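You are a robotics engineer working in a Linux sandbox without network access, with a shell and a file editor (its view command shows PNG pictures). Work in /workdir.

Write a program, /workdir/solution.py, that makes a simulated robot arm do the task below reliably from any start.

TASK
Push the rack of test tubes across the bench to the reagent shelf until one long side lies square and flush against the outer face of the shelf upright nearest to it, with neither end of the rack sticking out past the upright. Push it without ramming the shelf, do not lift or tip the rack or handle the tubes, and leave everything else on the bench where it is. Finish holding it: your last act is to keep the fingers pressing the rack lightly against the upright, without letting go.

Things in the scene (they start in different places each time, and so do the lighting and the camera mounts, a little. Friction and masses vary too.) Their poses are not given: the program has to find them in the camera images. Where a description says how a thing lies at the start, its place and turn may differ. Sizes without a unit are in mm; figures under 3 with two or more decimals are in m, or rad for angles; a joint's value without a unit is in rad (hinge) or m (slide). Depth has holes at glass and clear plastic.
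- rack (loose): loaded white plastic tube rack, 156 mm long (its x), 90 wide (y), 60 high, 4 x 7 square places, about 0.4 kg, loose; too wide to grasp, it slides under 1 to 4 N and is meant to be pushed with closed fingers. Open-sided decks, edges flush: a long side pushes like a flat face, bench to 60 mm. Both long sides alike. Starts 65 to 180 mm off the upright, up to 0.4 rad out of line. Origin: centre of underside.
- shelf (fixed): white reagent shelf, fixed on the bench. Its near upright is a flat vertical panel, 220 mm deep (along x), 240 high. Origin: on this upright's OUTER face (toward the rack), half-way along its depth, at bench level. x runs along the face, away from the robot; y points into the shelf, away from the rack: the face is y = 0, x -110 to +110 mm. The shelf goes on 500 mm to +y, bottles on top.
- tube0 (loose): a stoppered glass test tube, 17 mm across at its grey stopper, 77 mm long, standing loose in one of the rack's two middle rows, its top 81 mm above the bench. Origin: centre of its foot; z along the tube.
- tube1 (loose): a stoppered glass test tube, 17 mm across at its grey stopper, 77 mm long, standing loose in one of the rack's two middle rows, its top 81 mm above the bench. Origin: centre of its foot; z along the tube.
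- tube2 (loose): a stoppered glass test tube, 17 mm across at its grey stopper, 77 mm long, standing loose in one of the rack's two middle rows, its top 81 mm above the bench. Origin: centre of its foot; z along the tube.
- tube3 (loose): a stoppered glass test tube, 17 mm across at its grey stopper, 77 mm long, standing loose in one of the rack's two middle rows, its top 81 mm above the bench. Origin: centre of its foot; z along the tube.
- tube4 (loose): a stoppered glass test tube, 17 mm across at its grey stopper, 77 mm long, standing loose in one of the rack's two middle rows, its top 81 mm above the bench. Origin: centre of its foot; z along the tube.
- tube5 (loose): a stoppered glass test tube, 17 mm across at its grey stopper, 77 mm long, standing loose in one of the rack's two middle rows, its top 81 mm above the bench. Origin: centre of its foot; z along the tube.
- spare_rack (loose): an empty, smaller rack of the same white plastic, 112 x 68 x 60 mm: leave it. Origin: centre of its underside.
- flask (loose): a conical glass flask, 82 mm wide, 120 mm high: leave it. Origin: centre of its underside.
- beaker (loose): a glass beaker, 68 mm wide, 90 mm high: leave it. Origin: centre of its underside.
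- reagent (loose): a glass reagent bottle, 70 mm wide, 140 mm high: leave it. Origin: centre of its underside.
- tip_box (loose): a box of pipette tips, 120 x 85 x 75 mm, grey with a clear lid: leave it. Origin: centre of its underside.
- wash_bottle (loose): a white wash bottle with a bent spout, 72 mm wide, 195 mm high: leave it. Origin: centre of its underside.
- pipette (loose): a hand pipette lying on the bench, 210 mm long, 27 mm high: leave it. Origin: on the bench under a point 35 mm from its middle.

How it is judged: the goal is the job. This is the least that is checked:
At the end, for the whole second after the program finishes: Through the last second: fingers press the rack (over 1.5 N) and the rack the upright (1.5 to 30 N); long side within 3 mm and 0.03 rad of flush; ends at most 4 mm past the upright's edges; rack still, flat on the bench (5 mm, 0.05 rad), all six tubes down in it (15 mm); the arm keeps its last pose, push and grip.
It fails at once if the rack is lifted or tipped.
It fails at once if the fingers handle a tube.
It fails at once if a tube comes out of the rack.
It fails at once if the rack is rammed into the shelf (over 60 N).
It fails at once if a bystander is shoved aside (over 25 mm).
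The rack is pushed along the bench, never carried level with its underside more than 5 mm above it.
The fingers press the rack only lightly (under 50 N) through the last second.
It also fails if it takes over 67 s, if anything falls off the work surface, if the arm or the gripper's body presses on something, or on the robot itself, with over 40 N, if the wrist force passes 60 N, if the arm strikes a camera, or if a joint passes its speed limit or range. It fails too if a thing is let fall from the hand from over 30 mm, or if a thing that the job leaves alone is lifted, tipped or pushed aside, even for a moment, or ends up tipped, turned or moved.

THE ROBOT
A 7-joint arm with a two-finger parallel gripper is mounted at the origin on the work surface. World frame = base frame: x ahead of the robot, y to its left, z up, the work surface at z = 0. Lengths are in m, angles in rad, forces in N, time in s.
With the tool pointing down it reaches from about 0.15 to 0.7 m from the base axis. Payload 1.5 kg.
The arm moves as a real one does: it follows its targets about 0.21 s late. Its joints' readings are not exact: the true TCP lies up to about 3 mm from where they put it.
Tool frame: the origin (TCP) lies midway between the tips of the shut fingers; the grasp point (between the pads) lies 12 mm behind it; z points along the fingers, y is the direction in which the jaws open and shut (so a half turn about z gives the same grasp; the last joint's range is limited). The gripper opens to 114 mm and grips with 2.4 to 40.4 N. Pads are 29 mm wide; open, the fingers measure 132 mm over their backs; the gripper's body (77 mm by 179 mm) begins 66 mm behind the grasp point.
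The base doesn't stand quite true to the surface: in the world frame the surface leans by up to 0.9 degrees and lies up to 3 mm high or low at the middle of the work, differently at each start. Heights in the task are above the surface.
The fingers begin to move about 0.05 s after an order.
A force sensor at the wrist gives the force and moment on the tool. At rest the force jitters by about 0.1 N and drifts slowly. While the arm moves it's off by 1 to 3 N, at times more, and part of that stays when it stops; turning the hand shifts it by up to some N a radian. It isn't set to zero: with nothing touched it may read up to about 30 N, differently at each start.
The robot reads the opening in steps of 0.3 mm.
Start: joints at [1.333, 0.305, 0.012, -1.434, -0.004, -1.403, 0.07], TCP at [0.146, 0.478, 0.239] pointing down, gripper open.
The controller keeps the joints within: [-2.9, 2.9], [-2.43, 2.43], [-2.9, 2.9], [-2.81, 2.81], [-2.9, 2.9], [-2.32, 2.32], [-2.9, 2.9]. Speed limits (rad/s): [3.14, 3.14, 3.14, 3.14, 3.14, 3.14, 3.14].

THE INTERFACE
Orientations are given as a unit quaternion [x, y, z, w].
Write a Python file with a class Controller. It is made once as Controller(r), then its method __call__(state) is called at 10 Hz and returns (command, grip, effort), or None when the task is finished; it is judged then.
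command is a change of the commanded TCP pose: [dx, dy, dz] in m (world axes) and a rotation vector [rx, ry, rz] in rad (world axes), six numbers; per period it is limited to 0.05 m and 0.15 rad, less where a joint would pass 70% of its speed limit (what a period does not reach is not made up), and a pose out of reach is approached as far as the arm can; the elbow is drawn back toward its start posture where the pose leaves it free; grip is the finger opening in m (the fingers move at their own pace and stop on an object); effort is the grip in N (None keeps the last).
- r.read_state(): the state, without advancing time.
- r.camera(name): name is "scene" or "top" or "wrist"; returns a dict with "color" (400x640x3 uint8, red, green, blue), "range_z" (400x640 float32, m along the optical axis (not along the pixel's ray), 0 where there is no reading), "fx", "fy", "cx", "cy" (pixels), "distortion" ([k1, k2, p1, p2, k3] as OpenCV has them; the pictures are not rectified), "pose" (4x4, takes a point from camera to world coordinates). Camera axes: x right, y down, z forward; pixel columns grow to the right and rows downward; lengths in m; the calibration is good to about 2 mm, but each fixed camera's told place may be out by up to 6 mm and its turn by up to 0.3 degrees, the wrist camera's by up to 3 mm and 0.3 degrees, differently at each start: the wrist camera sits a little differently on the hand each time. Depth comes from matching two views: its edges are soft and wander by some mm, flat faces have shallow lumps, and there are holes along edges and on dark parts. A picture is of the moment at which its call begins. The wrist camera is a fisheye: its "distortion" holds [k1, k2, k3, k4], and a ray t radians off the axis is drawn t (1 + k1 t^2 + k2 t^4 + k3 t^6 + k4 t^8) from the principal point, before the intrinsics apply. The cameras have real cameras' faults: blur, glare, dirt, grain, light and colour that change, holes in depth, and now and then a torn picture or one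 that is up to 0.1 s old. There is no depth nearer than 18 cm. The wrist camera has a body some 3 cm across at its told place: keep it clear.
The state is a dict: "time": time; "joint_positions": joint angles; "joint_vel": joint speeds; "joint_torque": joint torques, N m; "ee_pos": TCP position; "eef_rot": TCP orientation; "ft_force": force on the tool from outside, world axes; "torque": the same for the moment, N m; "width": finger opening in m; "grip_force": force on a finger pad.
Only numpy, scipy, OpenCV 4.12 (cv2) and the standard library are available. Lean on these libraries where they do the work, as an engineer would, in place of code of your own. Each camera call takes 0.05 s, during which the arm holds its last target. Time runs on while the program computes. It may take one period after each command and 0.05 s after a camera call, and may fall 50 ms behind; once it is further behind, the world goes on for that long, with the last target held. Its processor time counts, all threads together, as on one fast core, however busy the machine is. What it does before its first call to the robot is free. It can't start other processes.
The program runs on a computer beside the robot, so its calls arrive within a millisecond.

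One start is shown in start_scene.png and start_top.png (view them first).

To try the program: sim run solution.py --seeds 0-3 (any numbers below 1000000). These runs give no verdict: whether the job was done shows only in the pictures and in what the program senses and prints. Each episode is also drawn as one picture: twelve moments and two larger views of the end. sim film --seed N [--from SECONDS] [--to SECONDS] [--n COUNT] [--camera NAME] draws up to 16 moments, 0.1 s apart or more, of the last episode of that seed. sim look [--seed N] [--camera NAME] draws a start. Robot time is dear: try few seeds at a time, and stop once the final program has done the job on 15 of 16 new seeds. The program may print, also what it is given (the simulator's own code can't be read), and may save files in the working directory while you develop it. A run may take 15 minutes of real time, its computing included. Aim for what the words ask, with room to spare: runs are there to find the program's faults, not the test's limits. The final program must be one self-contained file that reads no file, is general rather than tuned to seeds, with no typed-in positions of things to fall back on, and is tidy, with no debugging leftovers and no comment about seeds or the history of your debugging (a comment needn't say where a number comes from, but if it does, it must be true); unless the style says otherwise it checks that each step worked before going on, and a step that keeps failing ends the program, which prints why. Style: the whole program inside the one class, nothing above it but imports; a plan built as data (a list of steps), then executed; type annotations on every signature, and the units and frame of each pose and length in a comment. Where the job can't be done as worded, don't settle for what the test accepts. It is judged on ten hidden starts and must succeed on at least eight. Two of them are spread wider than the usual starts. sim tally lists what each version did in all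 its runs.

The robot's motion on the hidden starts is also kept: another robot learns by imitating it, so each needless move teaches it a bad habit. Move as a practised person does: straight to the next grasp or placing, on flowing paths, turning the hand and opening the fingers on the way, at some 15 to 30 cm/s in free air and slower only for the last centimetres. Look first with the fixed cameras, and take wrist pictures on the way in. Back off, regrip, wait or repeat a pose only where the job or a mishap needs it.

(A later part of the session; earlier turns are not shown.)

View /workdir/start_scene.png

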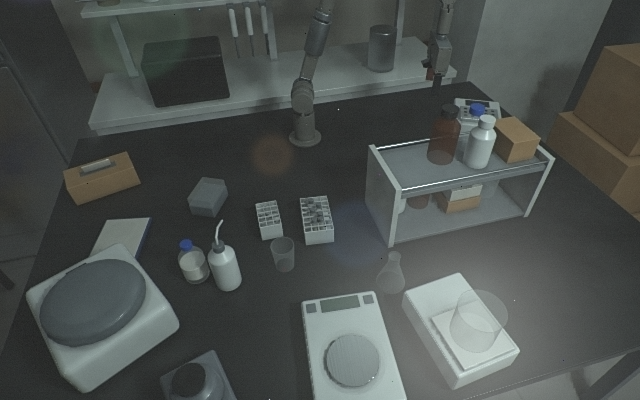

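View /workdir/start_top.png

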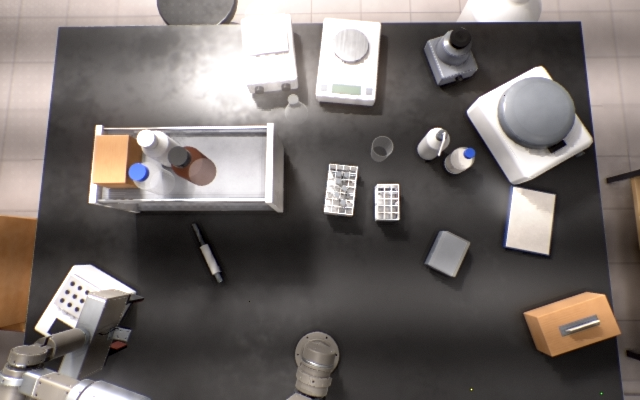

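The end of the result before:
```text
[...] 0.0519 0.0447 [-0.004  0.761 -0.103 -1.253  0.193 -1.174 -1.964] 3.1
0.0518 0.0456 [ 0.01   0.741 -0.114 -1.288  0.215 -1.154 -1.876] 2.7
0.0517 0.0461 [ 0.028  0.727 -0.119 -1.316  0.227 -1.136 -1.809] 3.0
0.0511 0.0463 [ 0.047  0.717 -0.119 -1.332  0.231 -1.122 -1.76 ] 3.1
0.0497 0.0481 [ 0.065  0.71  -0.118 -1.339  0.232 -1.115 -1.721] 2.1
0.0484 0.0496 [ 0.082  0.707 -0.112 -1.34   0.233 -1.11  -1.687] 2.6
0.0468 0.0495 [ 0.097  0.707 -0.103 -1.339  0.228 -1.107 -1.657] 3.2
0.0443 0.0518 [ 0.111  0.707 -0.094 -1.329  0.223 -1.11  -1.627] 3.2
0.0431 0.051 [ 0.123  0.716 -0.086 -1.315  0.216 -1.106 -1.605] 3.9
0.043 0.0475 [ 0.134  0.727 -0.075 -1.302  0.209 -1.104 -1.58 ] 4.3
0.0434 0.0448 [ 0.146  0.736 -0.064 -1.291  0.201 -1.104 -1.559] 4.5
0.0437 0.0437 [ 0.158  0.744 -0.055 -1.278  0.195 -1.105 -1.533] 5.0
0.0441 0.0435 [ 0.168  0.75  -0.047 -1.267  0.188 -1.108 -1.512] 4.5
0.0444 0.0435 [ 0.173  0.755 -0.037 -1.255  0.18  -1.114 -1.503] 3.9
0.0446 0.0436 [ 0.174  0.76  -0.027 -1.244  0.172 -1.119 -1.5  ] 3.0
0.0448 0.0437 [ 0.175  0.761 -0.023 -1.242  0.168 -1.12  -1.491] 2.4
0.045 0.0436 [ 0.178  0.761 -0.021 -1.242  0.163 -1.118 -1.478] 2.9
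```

```bash
cd /workdir; cat > solution.py <<'E'
from typing import Any, Callable, Iterator, NamedTuple, Optional

import cv2
import numpy as np
from scipy import ndimage, optimize
from scipy.spatial.transform import Rotation, Slerp


class Controller:
    """Pushes the tube rack flush against the shelf upright in one steered stroke and holds it there.

    The fixed cameras find the rack, the upright and whatever is in the way. A model of sliding
    chooses where to touch the rack, the wrist camera follows it while the shut fingers steer it,
    and the wrist force sets the final press.

    Units are m, rad, N and s throughout. Frames:
      world: the robot's base frame. A "height" is measured up from the bench, not from z = 0.
      shelf: origin mid-way along the foot of the upright's face, x along the face, y into the shelf.
      rack:  origin at the centre of its underside, x along its length, y toward the upright.
      tool:  origin at the TCP, z along the fingers, y along the jaws, x toward the wrist camera.
    A "pose" is [x, y, yaw] on the bench. A "slider" is [x, y, yaw, contact]: the rack's pose in the
    shelf frame, and the rack-frame x at which the fingers touch its rear side.
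    """

    class Failure(Exception):
        """A step did not do what it was meant to."""

    class Hopeless(Failure):
        """A failure that trying again cannot mend."""

    class Step(NamedTuple):
        name: str
        act: Callable[[], Iterator[None]]   # moves the target and yields once a period
        check: Callable[[], None]           # raises Failure unless the step worked
        mend: Callable[[], Iterator[None]]  # done after a failure, before the next attempt

    # Things: m, each in its own frame.
    HALF_LENGTH, HALF_WIDTH, RACK_HEIGHT, TUBE_TOP = 0.078, 0.045, 0.060, 0.081
    HALF_FACE, SHELF_LENGTH, SHELF_HEIGHT = 0.110, 0.500, 0.240
    GLASSWARE = (([0.0, 0.090], [0.029, 0.034]),                              # beaker: heights, radii
                 ([0.0, 0.010, 0.090, 0.120], [0.041, 0.041, 0.017, 0.017]))  # flask: heights, radii

    # Hand: m, tool frame. Points on the fingers, the body's underside, its back and the camera.
    FINGER_FRONT = 0.012  # from the TCP to the edge that pushes
    FINGERS = np.array([[x, side * y, z] for x in (-0.0145, 0.0145) for side in (-1, 1)
                        for y, z in ((0.009, 0.0), (0.012, -0.025), (0.014, -0.050))])
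    BODY = np.array([[x, y, -0.078] for x in (-0.0385, 0.0385) for y in np.linspace(-0.09, 0.09, 9)])
    BACK = np.array([[-0.0385, y, z] for y in np.linspace(-0.09, 0.09, 9) for z in (-0.11, -0.14, -0.17)])
    HAND = np.vstack([FINGERS, BODY, BACK, [[0.096, -0.025, -0.15]]])

    # Postures: [lean of the hand away from the shelf (rad), height of the TCP (m), skew of the hand
    # from the rack's yaw (rad)]. The first keeps the push low and the camera off the upright; the
    # others are for starting in a tight gap. Both heights keep the tips off the rack's middle deck.
    POSTURES = np.array([[lean, height, skew] for skew in (0.0, -0.15, 0.15, -0.3, 0.3)
                         for height in (0.016, 0.040) for lean in (0.14, 0.07, 0.0)])
    STANDOFFS = (0.022, 0.016, 0.012)  # m between fingers and rack on coming down, preferred first

    # Sliding model.
    GYRATION = 0.057       # m: mean lever of the bench's friction about the rack's centre
    FINGER_FRICTION = 0.5  # fingers on rack
    TURN_LENGTH = 0.025    # m of travel in which a heading error is taken out
    HEADINGS = np.linspace(-0.5, 0.5, 21)    # rad, shelf frame: yaws that the rack may be steered to
    CONTACTS = np.linspace(-0.05, 0.05, 21)  # m, rack frame: where the fingers may be set down

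    # Motion.
    PERIOD, SHUTTER, LAG = 0.1, 0.05, 0.21                    # s
    AIR_SPEED, PUSH_SPEED, LANDING_SPEED = 0.28, 0.08, 0.025  # m/s
    ACCELERATION = 0.5   # m/s^2
    LANDING_GAP = 0.006  # m from the upright at which steering ends
    PRESS = 8.0          # N on top of the force that it takes to slide the rack
    STIFFNESS = 900.0    # N/m of the arm at the TCP
    GRIP = 20.0          # N

    CELL, MAP_CELLS = 0.005, (112, 112, 46)  # the clearance map: m a cell; cells along x, y and height
    TRIES = 3                                # attempts at a step

    def __init__(self, r: Any) -> None:
        self.robot = r
        self.state: dict = {}
        self.rays: dict = {}                    # for each camera, the ray of each pixel
        self.target = np.zeros(3)               # commanded TCP position, m, world
        self.turn = Rotation.identity()         # commanded TCP orientation, world
        self.trail: list = []                   # past targets: [time (s), x, y, z (m, world)]

        self.bench = np.zeros(3)                # the bench's z is bench . [x, y, 1], m, world
        self.rack = np.zeros(3)                 # pose before the stroke, world
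        self.shelf = np.zeros(3)                # pose, world
        self.map_corner = np.zeros(2)           # [x, y] of the clearance map's first cell, m, world
        self.clearance = np.zeros(self.MAP_CELLS)  # m to the nearest bystander
        self.sightings: list = []               # from the wrist: [rack pose, bench z (m)], world

        self.contact = 0.0                      # m, rack frame
        self.standoff = self.STANDOFFS[0]       # m
        self.posture = self.POSTURES[0]
        self.hand_room = 0.0                    # m round the hand where it comes down
        self.path = np.zeros((0, 3))            # TCP points of the reach, m, world
        self.progress = 0.0                     # m along the path
        self.correction = np.zeros(3)           # m, world: added to the path
        self.swing: Optional[Slerp] = None      # TCP orientation (world) during the reach

        self.slider = np.zeros(4)               # now
        self.ahead = np.zeros(4)                # once the arm has caught up with its target
        self.finger_was = np.zeros(2)           # m, shelf frame: the fingers at the last picture
        self.unseen = 0                         # wrist pictures in a row without the rack
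        self.free_force = np.zeros(3)           # N, world: the reading with nothing touched
        self.slide_force = 0.0                  # N that it takes to slide the rack

        self.plan = [
            self.Step("survey", self.survey, self.check_room, self.settle),
            self.Step("reach", self.reach, self.check_behind, self.settle),
            self.Step("steer", self.steer, self.check_landed, self.replace_fingers),
            self.Step("press", self.press, self.check_held, self.ease_off),
        ]
        self.program = self.execute(self.plan)

    def __call__(self, state: dict) -> Optional[tuple]:
        self.state = state
        if not self.trail:
            self.target, self.turn = np.array(state["ee_pos"]), Rotation.from_quat(state["eef_rot"])
            self.trail.append([state["time"], *self.target])
        position, turn = self.target, self.turn
        try:
            next(self.program)
        except StopIteration:
            return None
        now = self.robot.read_state()["time"]
        self.trail += [[now, *position], [now + self.PERIOD, *self.target]]
        return np.r_[self.target - position, (self.turn * turn.inv()).as_rotvec()], 0.0, self.GRIP

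    def execute(self, plan: list) -> Iterator[None]:
        """Runs the steps in order and checks each; ends on one that keeps failing."""
        for step in plan:
            for attempt in range(1, self.TRIES + 1):
                try:
                    if attempt > 1:
                        yield from step.mend()
                    yield from step.act()
                    step.check()
                    break
                except self.Failure as why:
                    print(f"Step '{step.name}', attempt {attempt}: {why}.")
                    if attempt == self.TRIES or isinstance(why, self.Hopeless):
                        print("Stopped: the job is not done.")
                        return
        print(f"Holding the rack with {self.push_force():.1f} N, {1e3 * self.slider[0]:+.0f} mm off centre, "
              f"{self.slider[2]:+.3f} rad off square, gap {1e3 * self.gap(self.slider):+.1f} mm.")

    def require(self, condition: Any, why: str, failure: type = Failure) -> None:
        if not condition:
            raise failure(why)

    # ---------------------------------------------------------------- the steps

    def survey(self) -> Iterator[None]:
        """Finds rack, upright and bystanders with the fixed cameras, and plans the reach and the stroke."""
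        top, scene = self.look("top", 3), self.look("scene", 2)
        self.bench = top["bench"]
        self.rack = self.find_rack(top)
        self.shelf, scene_shift = self.find_shelf(top, scene)
        self.rack[2] -= np.pi * round((self.rack[2] - self.shelf[2]) / np.pi)  # its long sides are alike
        self.map_bystanders(top, scene, scene_shift)
        self.choose_stroke()
        self.swing = Slerp([0, 1], Rotation.concatenate([self.turn, self.hand_turn(self.rack[2], self.posture)]))
        self.path = self.choose_path()
        yield from ()

    def check_room(self) -> None:
        self.require(self.hand_room > 0, "there is no room for the hand behind the rack")

    def settle(self) -> Iterator[None]:
        """Lets the arm come to rest."""
        for _ in range(4):
            yield

    def reach(self) -> Iterator[None]:
        """One arc round the shelf and down behind the rack, corrected by wrist pictures on the way."""
        along, speed = self.lengths(self.path), 0.0
        while (left := along[-1] - self.progress) > 0.015:
            dt = self.PERIOD
            if left < 0.22 and len(self.sightings) < 4:
                dt += self.SHUTTER
                self.sight_rack()
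            self.require(self.sightings or left > 0.1, "the wrist camera does not see the rack")
            speed = min(self.AIR_SPEED, speed + self.ACCELERATION * dt, 0.04 + 1.7 * left)
            self.progress += speed * dt
            self.correction += 0.6 * (self.start_point() - self.path[-1] - self.correction)
            self.target = np.array([np.interp(self.progress, along, axis) for axis in self.path.T]) + self.correction
            self.turn = self.reach_turn(self.progress / along[-1])
            self.free_force = np.array(self.state["ft_force"])
            yield

    def check_behind(self) -> None:
        self.require(self.state["width"] < 0.003, "the fingers did not shut")
        astray = np.linalg.norm(self.robot.read_state()["ee_pos"] + self.pending() - self.target)
        self.require(astray < 0.02, "the hand did not get behind the rack")

    def steer(self) -> Iterator[None]:
        """Pushes the rack up to the upright, choosing its heading afresh from every wrist picture."""
        dt, speed, travel = self.PERIOD + self.SHUTTER, 0.01, 0.0
        first_posture, heading, forces = self.posture, None, []
        self.slider = np.r_[self.relative(self.rack, self.shelf), self.contact]
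        self.finger_was, self.unseen = self.finger(), 0
        for _ in range(60):
            loose = self.track()
            ahead, gap = self.ahead, self.gap(self.ahead)
            forces.append(self.push_force())
            if gap < self.LANDING_GAP or (gap < 0.02 and forces[-1] > self.PRESS):
                self.slide_force = float(np.clip(np.median(forces[-7:]), 0.5, 5.0))
                return
            self.require(forces[-1] < 1.5 * self.PRESS, "the rack is blocked")
            self.require(abs(ahead[3]) < self.HALF_LENGTH - 0.012, "the fingers slid to the end of the rack")

            costs = self.rate(np.tile(ahead, (len(self.HEADINGS), 1)), self.HEADINGS, self.posture, 0)
            if heading is not None:
                costs += ((self.HEADINGS - heading) / 0.3) ** 2
            heading = self.HEADINGS[np.argmin(costs)]

            speed = min(self.PUSH_SPEED, speed + 0.15 * dt, self.LANDING_SPEED + 2 * (gap - self.LANDING_GAP))
            free = np.clip(loose, 0, speed * dt)  # m of this move before the fingers touch
            move = self.steering(ahead, heading)  # m, rack frame
            move *= (speed * dt - free) / np.linalg.norm(move)
            yaw = self.slide(ahead, move)[2]
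            move += [np.clip(self.contact - ahead[3], -0.3 * free, 0.3 * free), free]
            travel += speed * dt
            # Lean and skew relax as the hand gets clear; the height stays, so that the tips cannot catch on a deck.
            self.posture = first_posture + self.ease(travel / 0.07) * (self.POSTURES[0] - first_posture) * [1, 0, 1]
            self.drive(self.spin(move, ahead[2]), yaw)
            yield
        raise self.Failure("the rack does not get to the upright")

    def check_landed(self) -> None:
        corner = self.flush(self.ahead)[0] + np.sign(self.ahead[2]) * self.HALF_LENGTH  # m, shelf frame
        self.require(abs(corner) < self.HALF_FACE + 0.01, "the rack's leading corner misses the upright", self.Hopeless)

    def replace_fingers(self) -> Iterator[None]:
        """Draws the fingers back and takes them to the contact that suits what is left of the stroke."""
        yield from self.glide(self.spin(np.array([0.0, -0.015]), self.ahead[2]), self.ahead[2])
        yield from self.settle()
        self.track()
        self.rack = self.in_world(self.slider)
        self.contact = self.CONTACTS[np.argmin(self.rate_contacts(self.slider[:3]))]
        self.free_force = np.array(self.state["ft_force"])
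        yield from self.glide(self.spin(np.array([self.contact - self.slider[3], 0.0]), self.slider[2]), self.slider[2])

    def press(self) -> Iterator[None]:
        """Swings the rack flush about its leading corner and leans on it until the force is light and steady."""
        wanted = self.slide_force + self.PRESS
        self.posture = np.array([self.POSTURES[0, 0], self.posture[1], 0.0])
        move = self.touch_point(self.flush(self.ahead)) - self.touch_point(self.ahead)  # m, shelf frame
        for _ in self.glide(move + [0, 0.5 * wanted / self.STIFFNESS], 0.0, 1.5 * self.LANDING_SPEED):
            yield
            if self.push_force() > wanted:
                break
        steady = 0
        for _ in range(50):
            error = wanted - self.push_force()
            steady = steady + 1 if abs(error) < 2.0 else 0
            if steady >= 3:
                self.track()
                if not self.unseen:
                    return
            advance = 0.0 if steady else np.clip(0.2 * error / self.STIFFNESS, -0.002, 0.002)
            self.drive(np.array([0.0, advance]), 0.0)
            yield
        raise self.Failure("the force does not settle")

    def check_held(self) -> None:
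        x, _, yaw, _ = self.slider
        self.require(abs(yaw) < 0.03 and self.gap(self.slider) < 0.01, f"the rack is not flush ({yaw:+.3f} rad)")
        self.require(abs(x) < self.HALF_FACE - self.HALF_LENGTH,
                     f"the rack sticks out past the upright ({1e3 * x:+.0f} mm off centre)", self.Hopeless)

    def ease_off(self) -> Iterator[None]:
        """Takes the load off the rack, so that it can be swung flush afresh."""
        yield from self.glide(np.array([0.0, -max(self.push_force(), 0) / self.STIFFNESS]), 0.0)
        yield from self.settle()
        self.unseen = 0
        self.track()

    # ---------------------------------------------------------------- the hand

    def hand_turn(self, yaw: float, posture: np.ndarray) -> Rotation:
        """Tool orientation (world) for pushing a rack at this yaw (world), the camera toward the shelf."""
        return Rotation.from_euler("ZXZ", [yaw + posture[2], np.pi + posture[0], -np.pi / 2])

    def reach_turn(self, share: Any) -> Rotation:
        """Tool orientation (world) at a share of the reach; the turn is over before the hand comes down."""
        return self.swing(self.ease(share / 0.8))

    def behind_rack(self, points: np.ndarray, posture: np.ndarray, standoff: float) -> np.ndarray:
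        """Points of the hand (m, tool frame) in the rack frame, the fingers a standoff (m) behind its middle."""
        tcp = [0, -self.HALF_WIDTH - self.FINGER_FRONT - standoff, posture[1]]
        return self.hand_turn(0.0, posture).apply(points) + tcp

    def start_point(self) -> np.ndarray:
        """Where the TCP comes down behind the rack, m, world."""
        xy = self.place(np.array([self.contact, -self.HALF_WIDTH - self.FINGER_FRONT - self.standoff]), self.rack)
        return np.r_[xy, self.bench_z(xy, self.bench) + self.posture[1]]

    def finger(self) -> np.ndarray:
        """The middle of the fingers' pushing edge: [x, y], m, shelf frame."""
        state = self.robot.read_state()
        edge = state["ee_pos"] + Rotation.from_quat(state["eef_rot"]).apply([self.FINGER_FRONT, 0, 0])
        return self.spin(edge[:2] - self.shelf[:2], -self.shelf[2])

    def push_force(self) -> float:
        """The force with which the fingers push toward the upright, N."""
        return float(-self.spin((self.state["ft_force"] - self.free_force)[:2], -self.shelf[2])[1])

    def pending(self) -> np.ndarray:
        """The commanded motion that the lagging arm has yet to make, m, world."""
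        trail = np.array(self.trail[-12:])
        then = self.robot.read_state()["time"] - self.LAG
        return self.target - [np.interp(then, trail[:, 0], axis) for axis in trail[:, 1:].T]

    def drive(self, move: np.ndarray, yaw: float) -> None:
        """Moves the target by [x, y] (m) and eases it to the posture for a rack at this yaw (both shelf frame)."""
        xy = self.target[:2] + self.spin(move, self.shelf[2])
        height = self.robot.read_state()["ee_pos"][2] + self.pending()[2] - self.bench_z(xy, self.bench)
        self.target = np.r_[xy, self.target[2] + 0.5 * (self.posture[1] - height)]
        swing = (self.hand_turn(self.shelf[2] + yaw, self.posture) * self.turn.inv()).as_rotvec()
        self.turn = Rotation.from_rotvec(swing * min(1.0, 0.1 / (np.linalg.norm(swing) + 1e-9))) * self.turn

    def glide(self, move: np.ndarray, yaw: float, speed: float = 0.06) -> Iterator[None]:
        """A straight move by [x, y] (m) at a speed (m/s), turning to a yaw (both shelf frame)."""
        count = int(np.linalg.norm(move) / (speed * self.PERIOD)) + 1
        for between in np.linspace(self.ahead[2], yaw, count + 1)[1:]:
            self.drive(move / count, between)
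            yield

    # ---------------------------------------------------------------- sliding (sliders may be stacked)

    def slide(self, slider: np.ndarray, move: np.ndarray) -> np.ndarray:
        """The slider after the touching fingers move a little by [x, y] (m, rack frame).

        Quasi-static: the rack's centre moves along the push, whose slope friction limits, and the
        rack turns by the push's moment over GYRATION squared.
        """
        lever, depth, g2 = slider[..., 3], self.HALF_WIDTH, self.GYRATION ** 2
        a, b, c = 1 + depth ** 2 / g2, depth * lever / g2, 1 + lever ** 2 / g2
        sideways, forward = c * move[..., 0] - b * move[..., 1], a * move[..., 1] - b * move[..., 0]
        slope = np.clip(sideways / np.maximum(forward, 1e-9), -self.FINGER_FRICTION, self.FINGER_FRICTION)
        travel = np.maximum(move[..., 1], 0) / (b * slope + c)
        shift = self.spin(np.stack([slope * travel, travel], -1), slider[..., 2])
        turn, slip = travel * (lever + depth * slope) / g2, move[..., 0] - travel * (a * slope + b)
        return slider + np.stack([shift[..., 0], shift[..., 1], turn, slip], -1)

    def follow(self, slider: np.ndarray, start: np.ndarray, end: np.ndarray) -> tuple:
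        """The slider after the fingers go from start to end (m, shelf frame), and how far (m) they are short of it."""
        start, end = self.spin(np.array([start, end]) - slider[:2], -slider[2])
        loose = max(-self.HALF_WIDTH - start[1] - 0.004, 0.0)  # within the camera's error counts as touching
        touching = np.clip(1 - loose / max(end[1] - start[1], 1e-9), 0, 1) * (end - start)
        return self.slide(np.r_[slider[:3], end[0] - touching[0]], touching), loose - (end[1] - start[1])

    def steering(self, slider: np.ndarray, heading: Any) -> np.ndarray:
        """The fingers' move [x, y] (rack frame) per unit of travel that turns the rack to a heading (shelf frame)."""
        lever, depth, g2 = slider[..., 3], self.HALF_WIDTH, self.GYRATION ** 2
        slope = ((heading - slider[..., 2]) / self.TURN_LENGTH * g2 - lever) / depth
        slope = np.clip(slope, -self.FINGER_FRICTION, self.FINGER_FRICTION)
        rate = (lever + depth * slope) / g2
        return np.stack([slope + rate * depth, 1 + rate * lever], -1)

    def gap(self, slider: np.ndarray) -> np.ndarray:
        """From the rack's leading corner to the upright, m."""
        yaw = slider[..., 2]
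        return -slider[..., 1] - self.HALF_LENGTH * abs(np.sin(yaw)) - self.HALF_WIDTH * np.cos(yaw)

    def flush(self, slider: np.ndarray) -> np.ndarray:
        """The slider once the rack has swung flush about its leading corner."""
        yaw, result = slider[..., 2], slider.copy()
        result[..., 0] += np.sign(yaw) * self.HALF_LENGTH * (np.cos(yaw) - 1) - self.HALF_WIDTH * np.sin(yaw)
        result[..., 1], result[..., 2] = -self.HALF_WIDTH, 0.0
        return result

    def touch_point(self, slider: np.ndarray) -> np.ndarray:
        """Where the fingers touch the rack: [x, y], m, shelf frame."""
        return self.place(np.array([slider[3], -self.HALF_WIDTH]), slider)

    def in_world(self, slider: np.ndarray) -> np.ndarray:
        """The rack's pose, world."""
        return np.concatenate([self.place(slider[..., :2], self.shelf), slider[..., 2:3] + self.shelf[2]], -1)

    # ---------------------------------------------------------------- planning

    def rate(self, sliders: np.ndarray, headings: np.ndarray, posture: np.ndarray, skip: int) -> np.ndarray:
        """Plays out strokes, each from a slider on a heading (shelf frame), and returns their costs.

        Clearances are taken at moments 15 mm apart; the hand's, in the given posture, not at the first `skip`.
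        """
        course = [sliders]
        for _ in range(60):
            step = np.clip(self.gap(course[-1]) - self.LANDING_GAP / 2, 0, 0.005)
            if step.max() < 0.0005:
                break
            course.append(self.slide(course[-1], step[:, None] * self.steering(course[-1], headings)))
        landed, end = course[-1], self.flush(course[-1])
        moments = np.array(course[2::3] + [landed, end])[:, :, None]
        poses = self.in_world(moments)
        ends = np.array([[x * self.HALF_LENGTH, y * self.HALF_WIDTH] for x in (-1, 1) for y in np.linspace(-1, 1, 5)])
        room = self.room(self.place(ends, poses), 0.01).min(-1)
        body = self.behind_rack(self.BODY, posture, 0.0)
        body_xy = self.place(body[:, :2] + moments[..., 3:] * [1, 0], poses)
        room[skip:] = np.minimum(room, self.room(body_xy, body[:, 2]).min(-1))[skip:]
        off_centre = (end[:, 0] / 0.008) ** 2 + (end[:, 0] / 0.013) ** 4
        askew = (landed[:, 2] / 0.2) ** 2
        jamming = (np.maximum(landed[:, 3] * landed[:, 2], 0) / 0.01) ** 2  # fingers near the leading corner
        crowding = 0.3 * ((np.maximum(0.015 - room, 0) / 0.005) ** 2).sum(0)
        return off_centre + askew + jamming + crowding

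    def rate_contacts(self, pose: np.ndarray) -> np.ndarray:
        """The cost of the best stroke from each of CONTACTS, for a rack at this pose (shelf frame)."""
        contacts, headings = (grid.ravel() for grid in np.meshgrid(self.CONTACTS, self.HEADINGS, indexing="ij"))
        costs = self.rate(np.c_[np.tile(pose, (len(contacts), 1)), contacts], headings, self.POSTURES[0], 3)
        return costs.reshape(len(self.CONTACTS), -1).min(1) + (self.CONTACTS / 0.025) ** 2 + (self.CONTACTS / 0.03) ** 4

    def choose_stroke(self) -> None:
        """Chooses where and how to set the fingers down, weighing the stroke against the room for the hand."""
        strokes = self.rate_contacts(self.relative(self.rack, self.shelf))
        options = []
        for posture in self.POSTURES:
            awkwardness = (((posture - self.POSTURES[0]) / [0.14, 0.02, 0.15]) ** 2).sum()
            for closeness, standoff in enumerate(self.STANDOFFS):
                hand = self.behind_rack(self.HAND, posture, standoff)
                xy = self.place(hand[:, :2] + self.CONTACTS[:, None, None] * [1, 0], self.rack)
                room = self.room(xy, hand[:, 2]).min(1)
                costs = strokes + (np.maximum(0.02 - room, 0) / 0.003) ** 2 + awkwardness + closeness ** 2
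                best = np.argmin(costs)
                options.append((costs[best], self.CONTACTS[best], standoff, posture, room[best]))
        _, self.contact, self.standoff, self.posture, self.hand_room = min(options, key=lambda option: option[0])

    def choose_path(self) -> np.ndarray:
        """The shortest Bezier arc (TCP points, m, world) that clears everything and comes down behind the rack."""
        start, goal = self.target, self.start_point()
        u = np.linspace(0, 1, 60)
        weights = np.stack([count * u ** i * (1 - u) ** (4 - i) for i, count in enumerate((1, 4, 6, 4, 1))], 1)
        outward = np.r_[self.spin(np.array([-1.0, 0.0]), self.shelf[2]), 0]
        options = []
        for bow in (0.0, 0.05, 0.1, 0.15, 0.2, 0.3):  # m away from the shelf
            for drop in (0.14, 0.2, 0.26):            # m above the goal
                above = goal + [0, 0, drop]
                path = weights @ [start, (start + above) / 2 + bow * outward, above, goal + [0, 0, 0.6 * drop], goal]
                along = self.lengths(path)
                hand = path[:, None] + self.HAND @ self.reach_turn(along / along[-1]).as_matrix().swapaxes(1, 2)
                xy, height = hand[..., :2], hand[..., 2] - self.bench_z(goal, self.bench)
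                rack = np.hypot(self.off_rack(xy), np.maximum(height - self.TUBE_TOP, 0))
                room, shelf = np.minimum(rack, self.room(xy, height)).min(1), self.off_shelf(xy).min(1)
                wanted = np.minimum(0.04, room[-1] + 0.1 * (along[-1] - along))
                lack = max((wanted - room).max(), 0) + max(min(0.05, shelf[0], shelf[-1]) - shelf.min(), 0)
                options.append((along[-1] + 20 * lack, path))
        return min(options, key=lambda option: option[0])[1]

    def room(self, xy: np.ndarray, height: Any) -> np.ndarray:
        """Distance (m, negative inside) to the nearest bystander from points xy (m, world) at a height (m)."""
        cells = (xy - self.map_corner) / self.CELL
        index = [cells[..., 0], cells[..., 1], np.broadcast_to(height / self.CELL, cells.shape[:-1])]
        return ndimage.map_coordinates(self.clearance, index, order=1, cval=1.0)

    # ---------------------------------------------------------------- seeing

    def look(self, name: str, count: int = 1) -> dict:
        """A camera's picture, its depth the median of several shots.

        Adds "points" ([x, y, height] for each pixel, m, world; NaN without depth), "bench" (the
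        bench's plane as this camera sees it) and "eye" (the camera's own [x, y, height]).
        """
        shots = [self.robot.camera(name) for _ in range(count)]
        view = dict(shots[0], fisheye=name == "wrist")
        if count > 1:
            depths = np.sort([shot["range_z"] for shot in shots], axis=0)
            middle = np.minimum(count - 1 - ((depths > 0).sum(0) - 1) // 2, count - 1)
            view["range_z"] = np.take_along_axis(depths, middle[None], 0)[0]
        if name not in self.rays:
            self.rays[name] = self.pixel_rays(view)
        depth, pose = view["range_z"], view["pose"]
        points = cv2.transform(self.rays[name] * np.where(depth > 0, depth, np.nan)[..., None], pose[:3])
        low = points[::6, ::6].reshape(-1, 3).astype(float)
        low = low[(abs(low[:, 2]) < 0.04) & (np.linalg.norm(low[:, :2], axis=1) < 0.9)]
        bench = np.array([0, 0, np.median(low[:, 2]) if len(low) else 0.0])
        for band in (0.012, 0.006, 0.003):
            flat = low[abs(low[:, 2] - self.bench_z(low, bench)) < band]
            if len(flat) > 200:
                bench = np.linalg.lstsq(np.c_[flat[:, :2], np.ones(len(flat))], flat[:, 2], rcond=None)[0]
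        points[..., 2] -= self.bench_z(points, bench.astype(np.float32))
        return dict(view, points=points, bench=bench, eye=pose[:3, 3] - [0, 0, self.bench_z(pose[:3, 3], bench)])

    @staticmethod
    def pixel_rays(view: dict) -> np.ndarray:
        """Each pixel's ray [x, y, 1] in the camera's frame, interpolated from every fourth pixel."""
        height, width = view["range_z"].shape
        matrix = np.array([[view["fx"], 0, view["cx"]], [0, view["fy"], view["cy"]], [0, 0, 1]])
        rows, columns = np.indices((height // 4, width // 4)) * 4 + 1.5
        undistort = cv2.fisheye.undistortPoints if view["fisheye"] else cv2.undistortPoints
        rays = undistort(np.dstack([columns, rows]).reshape(-1, 1, 2), matrix, np.asarray(view["distortion"]))
        rays = np.dstack([rays.reshape(*rows.shape, 2), np.ones(rows.shape)])
        return cv2.resize(rays.astype(np.float32), (width, height))

    def sample(self, view: dict, image: np.ndarray, xy: np.ndarray, height: Any) -> tuple:
        """The image's values (0 outside it) where points xy (m, world) at a height (m) appear, and their depths (m)."""
        z = height + self.bench_z(xy, view["bench"].astype(np.float32))
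        inverse = np.linalg.inv(view["pose"]).astype(np.float32)
        x, y, depth = (row[0] * xy[..., 0] + row[1] * xy[..., 1] + row[3] + row[2] * z for row in inverse[:3])
        x, y, k = x / depth, y / depth, [float(value) for value in view["distortion"]]
        r2 = x * x + y * y + 1e-12
        if view["fisheye"]:
            angle = np.arctan(np.sqrt(r2))
            scale = angle * np.polyval([*k[::-1], 1], angle ** 2) / np.sqrt(r2)
        else:  # the tangential terms are too small to matter here
            scale = 1 + r2 * (k[0] + r2 * (k[1] + r2 * k[4]))
        pixels = (x * scale * view["fx"] + view["cx"], y * scale * view["fy"] + view["cy"])
        columns, rows = (axis.astype(np.float32).reshape(len(z), -1) for axis in pixels)
        return cv2.remap(image, columns, rows, cv2.INTER_NEAREST).reshape(depth.shape), depth

    def sight_rack(self) -> None:
        """Looks for the rack with the wrist camera, and moves all that the fixed cameras found to agree."""
        view = self.look("wrist")
        seen = self.fit_rack(view, self.rack, 0.03)
        if seen is None:
            return
        self.sightings.append(np.r_[seen, self.bench_z(seen, view["bench"])])
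        sighting = np.median(self.sightings[-3:], axis=0)
        self.shelf[:2] += sighting[:2] - self.rack[:2]
        self.map_corner += sighting[:2] - self.rack[:2]
        self.rack = sighting[:3]
        self.bench[2] += sighting[3] - self.bench_z(self.rack, self.bench)

    def track(self) -> float:
        """Updates the sliders from a wrist picture, or from the sliding model if the picture is no good.

        Returns how far (m) the fingers will be short of the rack once the arm has caught up.
        """
        finger = self.finger()
        self.slider, _ = self.follow(self.slider, self.finger_was, finger)
        seen = self.fit_rack(self.look("wrist"), self.in_world(self.slider), 0.015 + 0.004 * self.unseen)
        self.finger_was, self.unseen = finger, self.unseen + 1 if seen is None else 0
        if seen is not None:
            self.slider[:3] = self.relative(seen, self.shelf)
        self.slider[3] = self.spin(finger - self.slider[:2], -self.slider[2])[0]
        self.ahead, loose = self.follow(self.slider, finger, finger + self.spin(self.pending()[:2], -self.shelf[2]))
        self.require(self.unseen < 6, "the wrist camera lost the rack")
        return loose

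    def find_rack(self, top: dict) -> np.ndarray:
        """The pose (world) of the blob that is most like the loaded rack in size and height."""
        points, eye = top["points"], top["eye"]
        raised = points[..., 2] > 0.012
        blobs = cv2.morphologyEx(raised.astype(np.uint8), cv2.MORPH_CLOSE, np.ones((5, 5)))
        _, labels, stats, _ = cv2.connectedComponentsWithStats(cv2.morphologyEx(blobs, cv2.MORPH_OPEN, np.ones((3, 3))))
        soft_size = 2 * np.array([self.HALF_WIDTH, self.HALF_LENGTH]) + 0.012  # m, with the depth's soft edges
        options = []
        for label in np.flatnonzero((stats[:, cv2.CC_STAT_AREA] > 400) & (stats[:, cv2.CC_STAT_AREA] < 5000)):
            blob = points[(labels == label) & raised]
            deck = eye[:2] + (blob[:, :2] - eye[:2]) * (eye[2] - self.RACK_HEIGHT) / (eye[2] - blob[:, 2:])
            centre, size, angle = cv2.minAreaRect(deck.astype(np.float32))
            misfit = abs(np.sort(size) - soft_size).sum() + abs(np.percentile(blob[:, 2], 98) - self.TUBE_TOP)
            options.append((misfit, np.r_[centre, np.radians(angle + 90 * (size[0] < size[1]))]))
        for misfit, guess in sorted(options, key=lambda option: option[0]):
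            pose = self.fit_rack(top, guess, 0.025) if misfit < 0.06 else None
            if pose is not None:
                return pose
        raise self.Failure("the rack is not to be seen")

    def silhouette(self, pose: np.ndarray, eye: np.ndarray) -> tuple:
        """The rack's outline cast on the bench from the eye: corners, sides and outward normals (m, world)."""
        foot = self.place(np.array([[-1, -1], [1, -1], [1, 1], [-1, 1]]) * [self.HALF_LENGTH, self.HALF_WIDTH], pose)
        corners = np.vstack([foot, eye[:2] + (foot - eye[:2]) * eye[2] / (eye[2] - self.RACK_HEIGHT)])
        corners = corners[cv2.convexHull(corners.astype(np.float32), returnPoints=False).ravel()]
        sides = np.roll(corners, -1, axis=0) - corners
        return corners, sides, sides[:, ::-1] * [1, -1] / np.linalg.norm(sides, axis=1, keepdims=True)

    def fit_rack(self, view: dict, guess: np.ndarray, search: float) -> Optional[np.ndarray]:
        """The rack's pose (world) from its silhouette within a search distance (m) of a guess; None if unsure.

        The silhouette is whatever is not bare bench, so it also holds where the rack is too near for depth.
        """
        eye = view["eye"]
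        pixel = eye[2] / view["fx"]  # m on the bench
        tolerance = 0.0012 + pixel   # m
        bare = cv2.medianBlur((view["points"][..., 2] < 0.004 + 2.5 * pixel).astype(np.uint8), 5)

        def residuals(fit: np.ndarray, edge: np.ndarray) -> np.ndarray:
            corners, _, normals = self.silhouette(fit[:3], eye)
            beyond = (edge @ normals.T - (corners * normals).sum(1)).max(1)
            return np.r_[beyond - fit[3], 2 * (fit[3] - pixel)]

        fit = np.r_[guess, pixel]  # the pose, and the m by which soft edges fatten the silhouette
        for span in (search, search / 2, 4 * tolerance):
            corners, sides, normals = self.silhouette(fit[:3], eye)
            counts = (np.linalg.norm(sides, axis=1) / 0.005).astype(int)
            side = np.repeat(np.arange(len(sides)), counts)
            share = np.concatenate([(np.arange(count) + 0.5) / max(count, 1) for count in counts])
            inward = (np.linspace(span, -span, 61) + fit[3])[:, None] * normals[side, None]
            probes = (corners[side] + share[:, None] * sides[side])[:, None] + inward
            first = np.argmin(self.sample(view, bare, probes, 0.0)[0], axis=1)
            found = first > 2
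            edge = probes[found, first[found]]
            if len(edge) < 30:
                return None
            fit = optimize.least_squares(residuals, fit, args=(edge,), loss="cauchy", f_scale=max(tolerance, span / 8),
                                         x_scale=[1, 1, 10, 1], max_nfev=8).x
        good = abs(residuals(fit, edge)[:-1]) < 1.5 * tolerance
        at_end = abs(self.spin(normals[side[found]], -fit[2])[:, 0]) > 0.7
        pinned = (good & at_end).sum() >= 10 and (good & ~at_end).sum() >= 15
        return fit[:3] if pinned and good.mean() > 0.6 and abs(fit[3] - pixel) < 2 * tolerance else None

    def find_shelf(self, top: dict, scene: dict) -> tuple:
        """The shelf's pose (world) as the top camera has it, and the scene camera's offset from that ([x, y], m)."""
        points = top["points"].reshape(-1, 3)
        level = points[abs(points[:, 2] - self.SHELF_HEIGHT + 0.015) < 0.03, :2]
        counts, edges, _ = np.histogram2d(*level.T, bins=400, range=[[-1, 1], [-1, 1]])
        cells = ((edges[1:] + edges[:-1]) / 2).astype(np.float32)  # m, world
        tops = cv2.morphologyEx((counts > 0).astype(np.uint8), cv2.MORPH_OPEN, np.ones((3, 3)))
        _, labels, stats, _ = cv2.connectedComponentsWithStats(tops)
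        ends = []
        for label in 1 + np.flatnonzero(stats[1:, cv2.CC_STAT_AREA] > 600):
            box = cv2.boxPoints(cv2.minAreaRect(cells[np.argwhere(labels == label)])).astype(float)
            for a, b in zip(box, np.roll(box, 1, axis=0)):
                inward = box.mean(0) - (a + b) / 2
                if abs(np.linalg.norm(a - b) - 2 * self.HALF_FACE) < 0.025:
                    ends.append(np.r_[(a + b) / 2, np.arctan2(-inward[0], inward[1])])
        for end in sorted(ends, key=lambda pose: np.linalg.norm(pose[:2] - self.rack[:2])):
            above, aside = self.fit_face(top, end), self.fit_face(scene, end)
            if above is not None:
                scene_shift = np.zeros(2) if aside is None else aside[:2] - above[:2]
                return np.r_[above[:2], (2 * above[2] + end[2]) / 3], scene_shift
        raise self.Failure("the shelf's upright is not to be seen")

    def fit_face(self, view: dict, guess: np.ndarray) -> Optional[np.ndarray]:
        """The shelf's pose (world) from the points on the upright's face near a guess; None if there is none."""
        points = view["points"].reshape(-1, 3)
        points, pose = points[(points[:, 2] > 0.03) & (points[:, 2] < self.SHELF_HEIGHT - 0.04), :2], guess
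        for band in (0.03, 0.012, 0.006, 0.006):
            x, y = self.spin(points - pose[:2], -pose[2]).T
            face = (abs(x) < self.HALF_FACE + 0.03) & (abs(y) < band)
            inner = face & (abs(x) < self.HALF_FACE - 0.02)
            if inner.sum() < 100:
                return None
            slope, offset = np.polyfit(x[inner], y[inner], 1)
            near, far = np.percentile(x[face], [2, 98])
            pose = np.r_[self.place(np.array([(near + far) / 2, offset]), pose), pose[2] + np.arctan(slope)]
        return pose if abs(far - near - 2 * self.HALF_FACE) < 0.035 else None

    def map_bystanders(self, top: dict, scene: dict, scene_shift: np.ndarray) -> None:
        """Builds the clearance map round the rack; scene_shift is the scene camera's offset ([x, y], m, world).

        Glass gives no depth, so a place counts as taken unless one of the cameras has seen through it.
        """
        self.map_corner = self.rack[:2] - self.CELL * np.array(self.MAP_CELLS[:2]) / 2
        xy = (self.map_corner + self.CELL * np.moveaxis(np.indices(self.MAP_CELLS[:2]), 0, -1)).astype(np.float32)
        heights = self.CELL * np.arange(self.MAP_CELLS[2], dtype=np.float32)
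        holes = ndimage.binary_fill_holes(top["range_z"] == 0) & ~(top["points"][..., 2] > 0.03)
        disc = cv2.getStructuringElement(cv2.MORPH_ELLIPSE, (13, 13))
        solid_depth = cv2.medianBlur(top["range_z"], 5) * (1 - cv2.morphologyEx(holes.astype(np.uint8), cv2.MORPH_OPEN, disc))
        above, depth = self.sample(top, solid_depth, xy[:, :, None], heights)
        taken = (above < depth + 0.004) & (heights > 0.012)
        shifted = xy + scene_shift.astype(np.float32)
        aside, depth = self.sample(scene, cv2.medianBlur(scene["range_z"], 5), shifted[:, :, None], heights)
        taken &= aside < depth + 0.004

        # Two views overstate what is all glass, so such a vessel is replaced by its known shape.
        levels = range(4, 18, 2)
        glass = (taken & (above == 0)).astype(np.uint8)
        radii = self.CELL * (np.dstack([cv2.distanceTransform(glass[..., i], cv2.DIST_L2, 5) for i in levels]) - 0.5)
        capped = ndimage.maximum_filter((taken & (above > 0) & (heights > 0.11)).any(2), 9)
        vessels, eye = np.zeros_like(taken), top["eye"]
        for profile in self.GLASSWARE:
            misfit = np.where(capped, np.inf, abs(radii - np.interp(heights[levels], *profile)).mean(2))
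            if misfit.min() < 0.006:
                axis = xy[misfit < misfit.min() + 0.001].mean(0)
                sight_line = eye[:2] + (axis - eye[:2]) * (eye[2] - heights[:, None]) / (eye[2] - profile[0][-1] / 2)
                x, y = (xy[..., i, None] - sight_line[:, i].astype(np.float32) for i in (0, 1))
                taken &= (above > 0) | (x * x + y * y > 0.06 ** 2)
                vessels |= np.linalg.norm(xy - axis, axis=2)[..., None] < np.interp(heights - 0.001, *profile, right=0)

        skyline = ndimage.grey_opening((taken * heights).max(2), 2)
        skyline[(self.off_rack(xy) < 0.018) | (self.off_shelf(xy) < 0.025)] = 0
        solid = (heights < skyline[..., None]) | vessels
        inside, outside = ndimage.distance_transform_cdt(solid), ndimage.distance_transform_edt(~solid)
        self.clearance = self.CELL * np.where(solid, 0.5 - inside, outside - 0.5)

    # ---------------------------------------------------------------- plane geometry

    @staticmethod
    def spin(xy: np.ndarray, angle: Any) -> np.ndarray:
        """Vectors [x, y] turned by an angle (rad)."""
        cos, sin = np.cos(angle), np.sin(angle)
        return np.stack([cos * xy[..., 0] - sin * xy[..., 1], sin * xy[..., 0] + cos * xy[..., 1]], -1)

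    def place(self, xy: np.ndarray, pose: np.ndarray) -> np.ndarray:
        """Points (m) of a pose's own frame, in the frame that the pose is given in."""
        return pose[..., :2] + self.spin(xy, pose[..., 2])

    def relative(self, pose: np.ndarray, frame: np.ndarray) -> np.ndarray:
        """A pose (world) in the frame of another pose (world)."""
        return np.r_[self.spin(pose[:2] - frame[:2], -frame[2]), pose[2] - frame[2]]

    def off_rack(self, xy: np.ndarray) -> np.ndarray:
        """Distance (m) of points (m, world) from the rack's footprint before the stroke."""
        local = self.spin(xy - self.rack[:2], -self.rack[2])
        return np.linalg.norm(np.maximum(abs(local) - [self.HALF_LENGTH, self.HALF_WIDTH], 0), axis=-1)

    def off_shelf(self, xy: np.ndarray) -> np.ndarray:
        """Distance (m) of points (m, world) from the shelf's footprint."""
        local = self.spin(xy - self.shelf[:2], -self.shelf[2]) - [0, self.SHELF_LENGTH / 2]
        return np.linalg.norm(np.maximum(abs(local) - [self.HALF_FACE, self.SHELF_LENGTH / 2], 0), axis=-1)

    @staticmethod
    def bench_z(points: np.ndarray, bench: np.ndarray) -> np.ndarray:
        """The bench's z (m, world) under points (m, world)."""
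        return bench[0] * points[..., 0] + bench[1] * points[..., 1] + bench[2]

    @staticmethod
    def lengths(path: np.ndarray) -> np.ndarray:
        """Distance (m) along a path to each of its points."""
        return np.r_[0, np.cumsum(np.linalg.norm(np.diff(path, axis=0), axis=1))]

    @staticmethod
    def ease(share: Any) -> np.ndarray:
        """Rises smoothly from 0 to 1 as its argument does."""
        share = np.clip(share, 0, 1)
        return share * share * (3 - 2 * share)
E
sed -i 's/c.top\[/((c.clearance<0).sum(2)*.005)[/; s/stroke_room/hand_room/' off.py; sed -i 's/stroke_room/hand_room/' dbg_tail.py
OMP_NUM_THREADS=1 python3 off.py | grep -vE "so 0.022 \[0.14  0.016 0.   \] room 0.(0[3-9]|1).* cost 0"; python3 wide.py | head -1; ./rundbg.sh 0,2,9,11,16,27 | grep -v drawn;  python3 summ.py 0 2 9 11 16 27
```

View /workdir/pics/a.png

```text
3 [ 0.04  -0.221 -0.321  0.015] so 0.022 [0.   0.04 0.15] room 0.018 head 0.10 end 0.335 cost 0.3 len 0.81 t 0.25 0.02
6 [ 0.062 -0.17  -0.141  0.025] so 0.022 [0.07  0.016 0.   ] room 0.021 head 0.10 end 0.771 cost 0.8 len 0.80 t 0.25 0.01
9 [ 0.029 -0.146  0.33   0.   ] so 0.022 [0.14  0.016 0.   ] room 0.026 head -0.05 end 0.245 cost 0.2 len 0.85 t 0.23 0.02
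20 [-0.007 -0.218  0.393 -0.015] so 0.012 [0.   0.04 0.3 ] room 0.013 head 0.10 end 0.420 cost 0.4 len 0.86 t 0.21 0.01
26 [ 0.035 -0.177 -0.264  0.02 ] so 0.022 [0.14  0.016 0.   ] room 0.028 head 0.05 end 0.069 cost 0.1 len 0.82 t 0.20 0.01
27 [ 0.055 -0.156 -0.232  0.03 ] so 0.022 [0.14  0.016 0.   ] room 0.026 head 0.05 end 2.164 cost 2.2 len 0.78 t 0.21 0.01
31 [ 0.027 -0.225 -0.258  0.01 ] so 0.022 [0.14 0.04 0.  ] room 0.019 head 0.10 end 0.288 cost 0.3 len 0.85 t 0.21 0.01
[0.01  0.023 0.031 0.038 0.069] [0.191 0.396 0.46  0.499 0.594]
seed 0: ran (8.58 s, 0.18 s of it while the program computed)
  peaks (forces smoothed over 0.04 s; joint_speed as a share of its limit): {'wrist_N': 10.83, 'joint_speed': 0.38}
  printed:
    Holding the rack with 7.9 N, +3 mm off centre, +0.012 rad off square, gap -1.0 mm.
    KEY 1977904532 [('survey', 0.0), ('reach', 0.43), ('steer', 3.93), ('press', 6.23)] contact 0.009999999999999995 0.022 [0.14  0.016 0.   ] room 0.119
seed 2: ran (8.28 s, 0.08 s of it while the program computed)
  peaks (forces smoothed over 0.04 s; joint_speed as a share of its limit): {'wrist_N': 9.87, 'joint_speed': 0.25}
  printed:
    Holding the rack with 8.2 N, +6 mm off centre, -0.002 rad off square, gap -2.4 mm.
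    KEY 2672135698 [('survey', 0.0), ('reach', 0.33), ('steer', 3.43), ('press', 5.73)] contact 0.020000000000000004 0.022 [0.14  0.016 0.   ] room 0.127
seed 9: ran (8.32 s, 0.07 s of it while the program computed)
  peaks (forces smoothed over 0.04 s; joint_speed as a share of its limit): {'wrist_N': 8.87, 'joint_speed': 0.43}
  printed:
    Holding the rack with 9.4 N, +0 mm off centre, +0.014 rad off square, gap -1.1 mm.
    KEY 1017288177 [('survey', 0.0), ('reach', 0.33), ('steer', 3.92), ('press', 6.08)] contact 0.0 0.022 [0.14  0.016 0.   ] room 0.026
seed 11: ran (7.29 s, 0.14 s of it while the program computed)
  peaks (forces smoothed over 0.04 s; joint_speed as a share of its limit): {'wrist_N': 13.92, 'joint_speed': 0.31}
  printed:
    Holding the rack with 10.0 N, +1 mm off centre, +0.001 rad off square, gap -2.4 mm.
    KEY 2835638408 [('survey', 0.0), ('reach', 0.39), ('steer', 2.99), ('press', 5.14)] contact -0.0050000000000000044 0.022 [0.14  0.016 0.   ] room 0.137
seed 16: ran (9.11 s, 0.16 s of it while the program computed)
  peaks (forces smoothed over 0.04 s; joint_speed as a share of its limit): {'wrist_N': 11.1, 'joint_speed': 0.5}
  printed:
    Holding the rack with 9.6 N, +7 mm off centre, +0.004 rad off square, gap -1.0 mm.
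    KEY 4110105811 [('survey', 0.0), ('reach', 0.41), ('steer', 3.71), ('press', 6.76)] contact -0.0050000000000000044 0.022 [0.14  0.016 0.   ] room 0.108
seed 27: ran (8.6 s, 0.15 s of it while the program computed)
  peaks (forces smoothed over 0.04 s; joint_speed as a share of its limit): {'wrist_N': 10.12, 'joint_speed': 0.27}
  printed:
    Holding the rack with 8.1 N, +18 mm off centre, -0.002 rad off square, gap -1.5 mm.
    KEY 1519881527 [('survey', 0.0), ('reach', 0.4), ('steer', 3.7), ('press', 5.85)] contact 0.03 0.022 [0.14  0.016 0.   ] room 0.026
6 run
0 start [  39.2 -147.7  197.7   15.0] land [ 10.6 -59.8  -0.7  -0.9] end [  3.3 -45.0  12.4   0.3] Fend [-3.8 -7.4  2.0] Fsteer [1.2 1.2 1.4] Freach [2.2 2.1 2.0] h 13..17 unseen 0
2 start [  14.9 -161.4 -355.4   23.6] land [ 12.6 -66.1 -23.3  21.4] end [  5.7 -42.8  -1.9  20.8] Fend [-2.5 -7.9 -3.0] Fsteer [2.3 1.2 1.3] Freach [1.8 2.2 1.5] h 16..17 unseen 0
9 start [  28.4 -147.3  347.9    4.4] land [  2.3 -64.8  32.1  -6.1] end [  0.0 -45.0  14.0  -5.9] Fend [ 1.6 -9.3  2.3] Fsteer [1.2 2.4 1.0] Freach [2.1 2.1 1.5] h 16..19 unseen 0
11 start [ -41.8 -143.5 -293.9   -1.8] land [ -2.0 -60.4   3.5  -1.2] end [  0.6 -42.7   1.4  -0.8] Fend [-3.4 -9.6  6.3] Fsteer [2.3 1.5 1.9] Freach [1.8 1.4 1.0] h 19..19 unseen 0
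16 start [  12.3 -223.7  283.3    1.1] land [  9.8 -63.2  89.0 -10.6] end [  7.1 -44.4   4.1 -12.0] Fend [ 0.7 -9.7 -5.0] Fsteer [1.2 1.5 1.7] Freach [2.0 1.4 1.1] h 15..18 unseen 0
27 start [  53.3 -157.1 -242.2   33.1] land [ 28.3 -68.2  74.7  27.5] end [ 17.7 -43.7  -1.6  27.2] Fend [-3.0 -7.9  5.4] Fsteer [1.3 0.6 2.1] Freach [2.1 1.4 2.2] h 15..18 unseen 0
```

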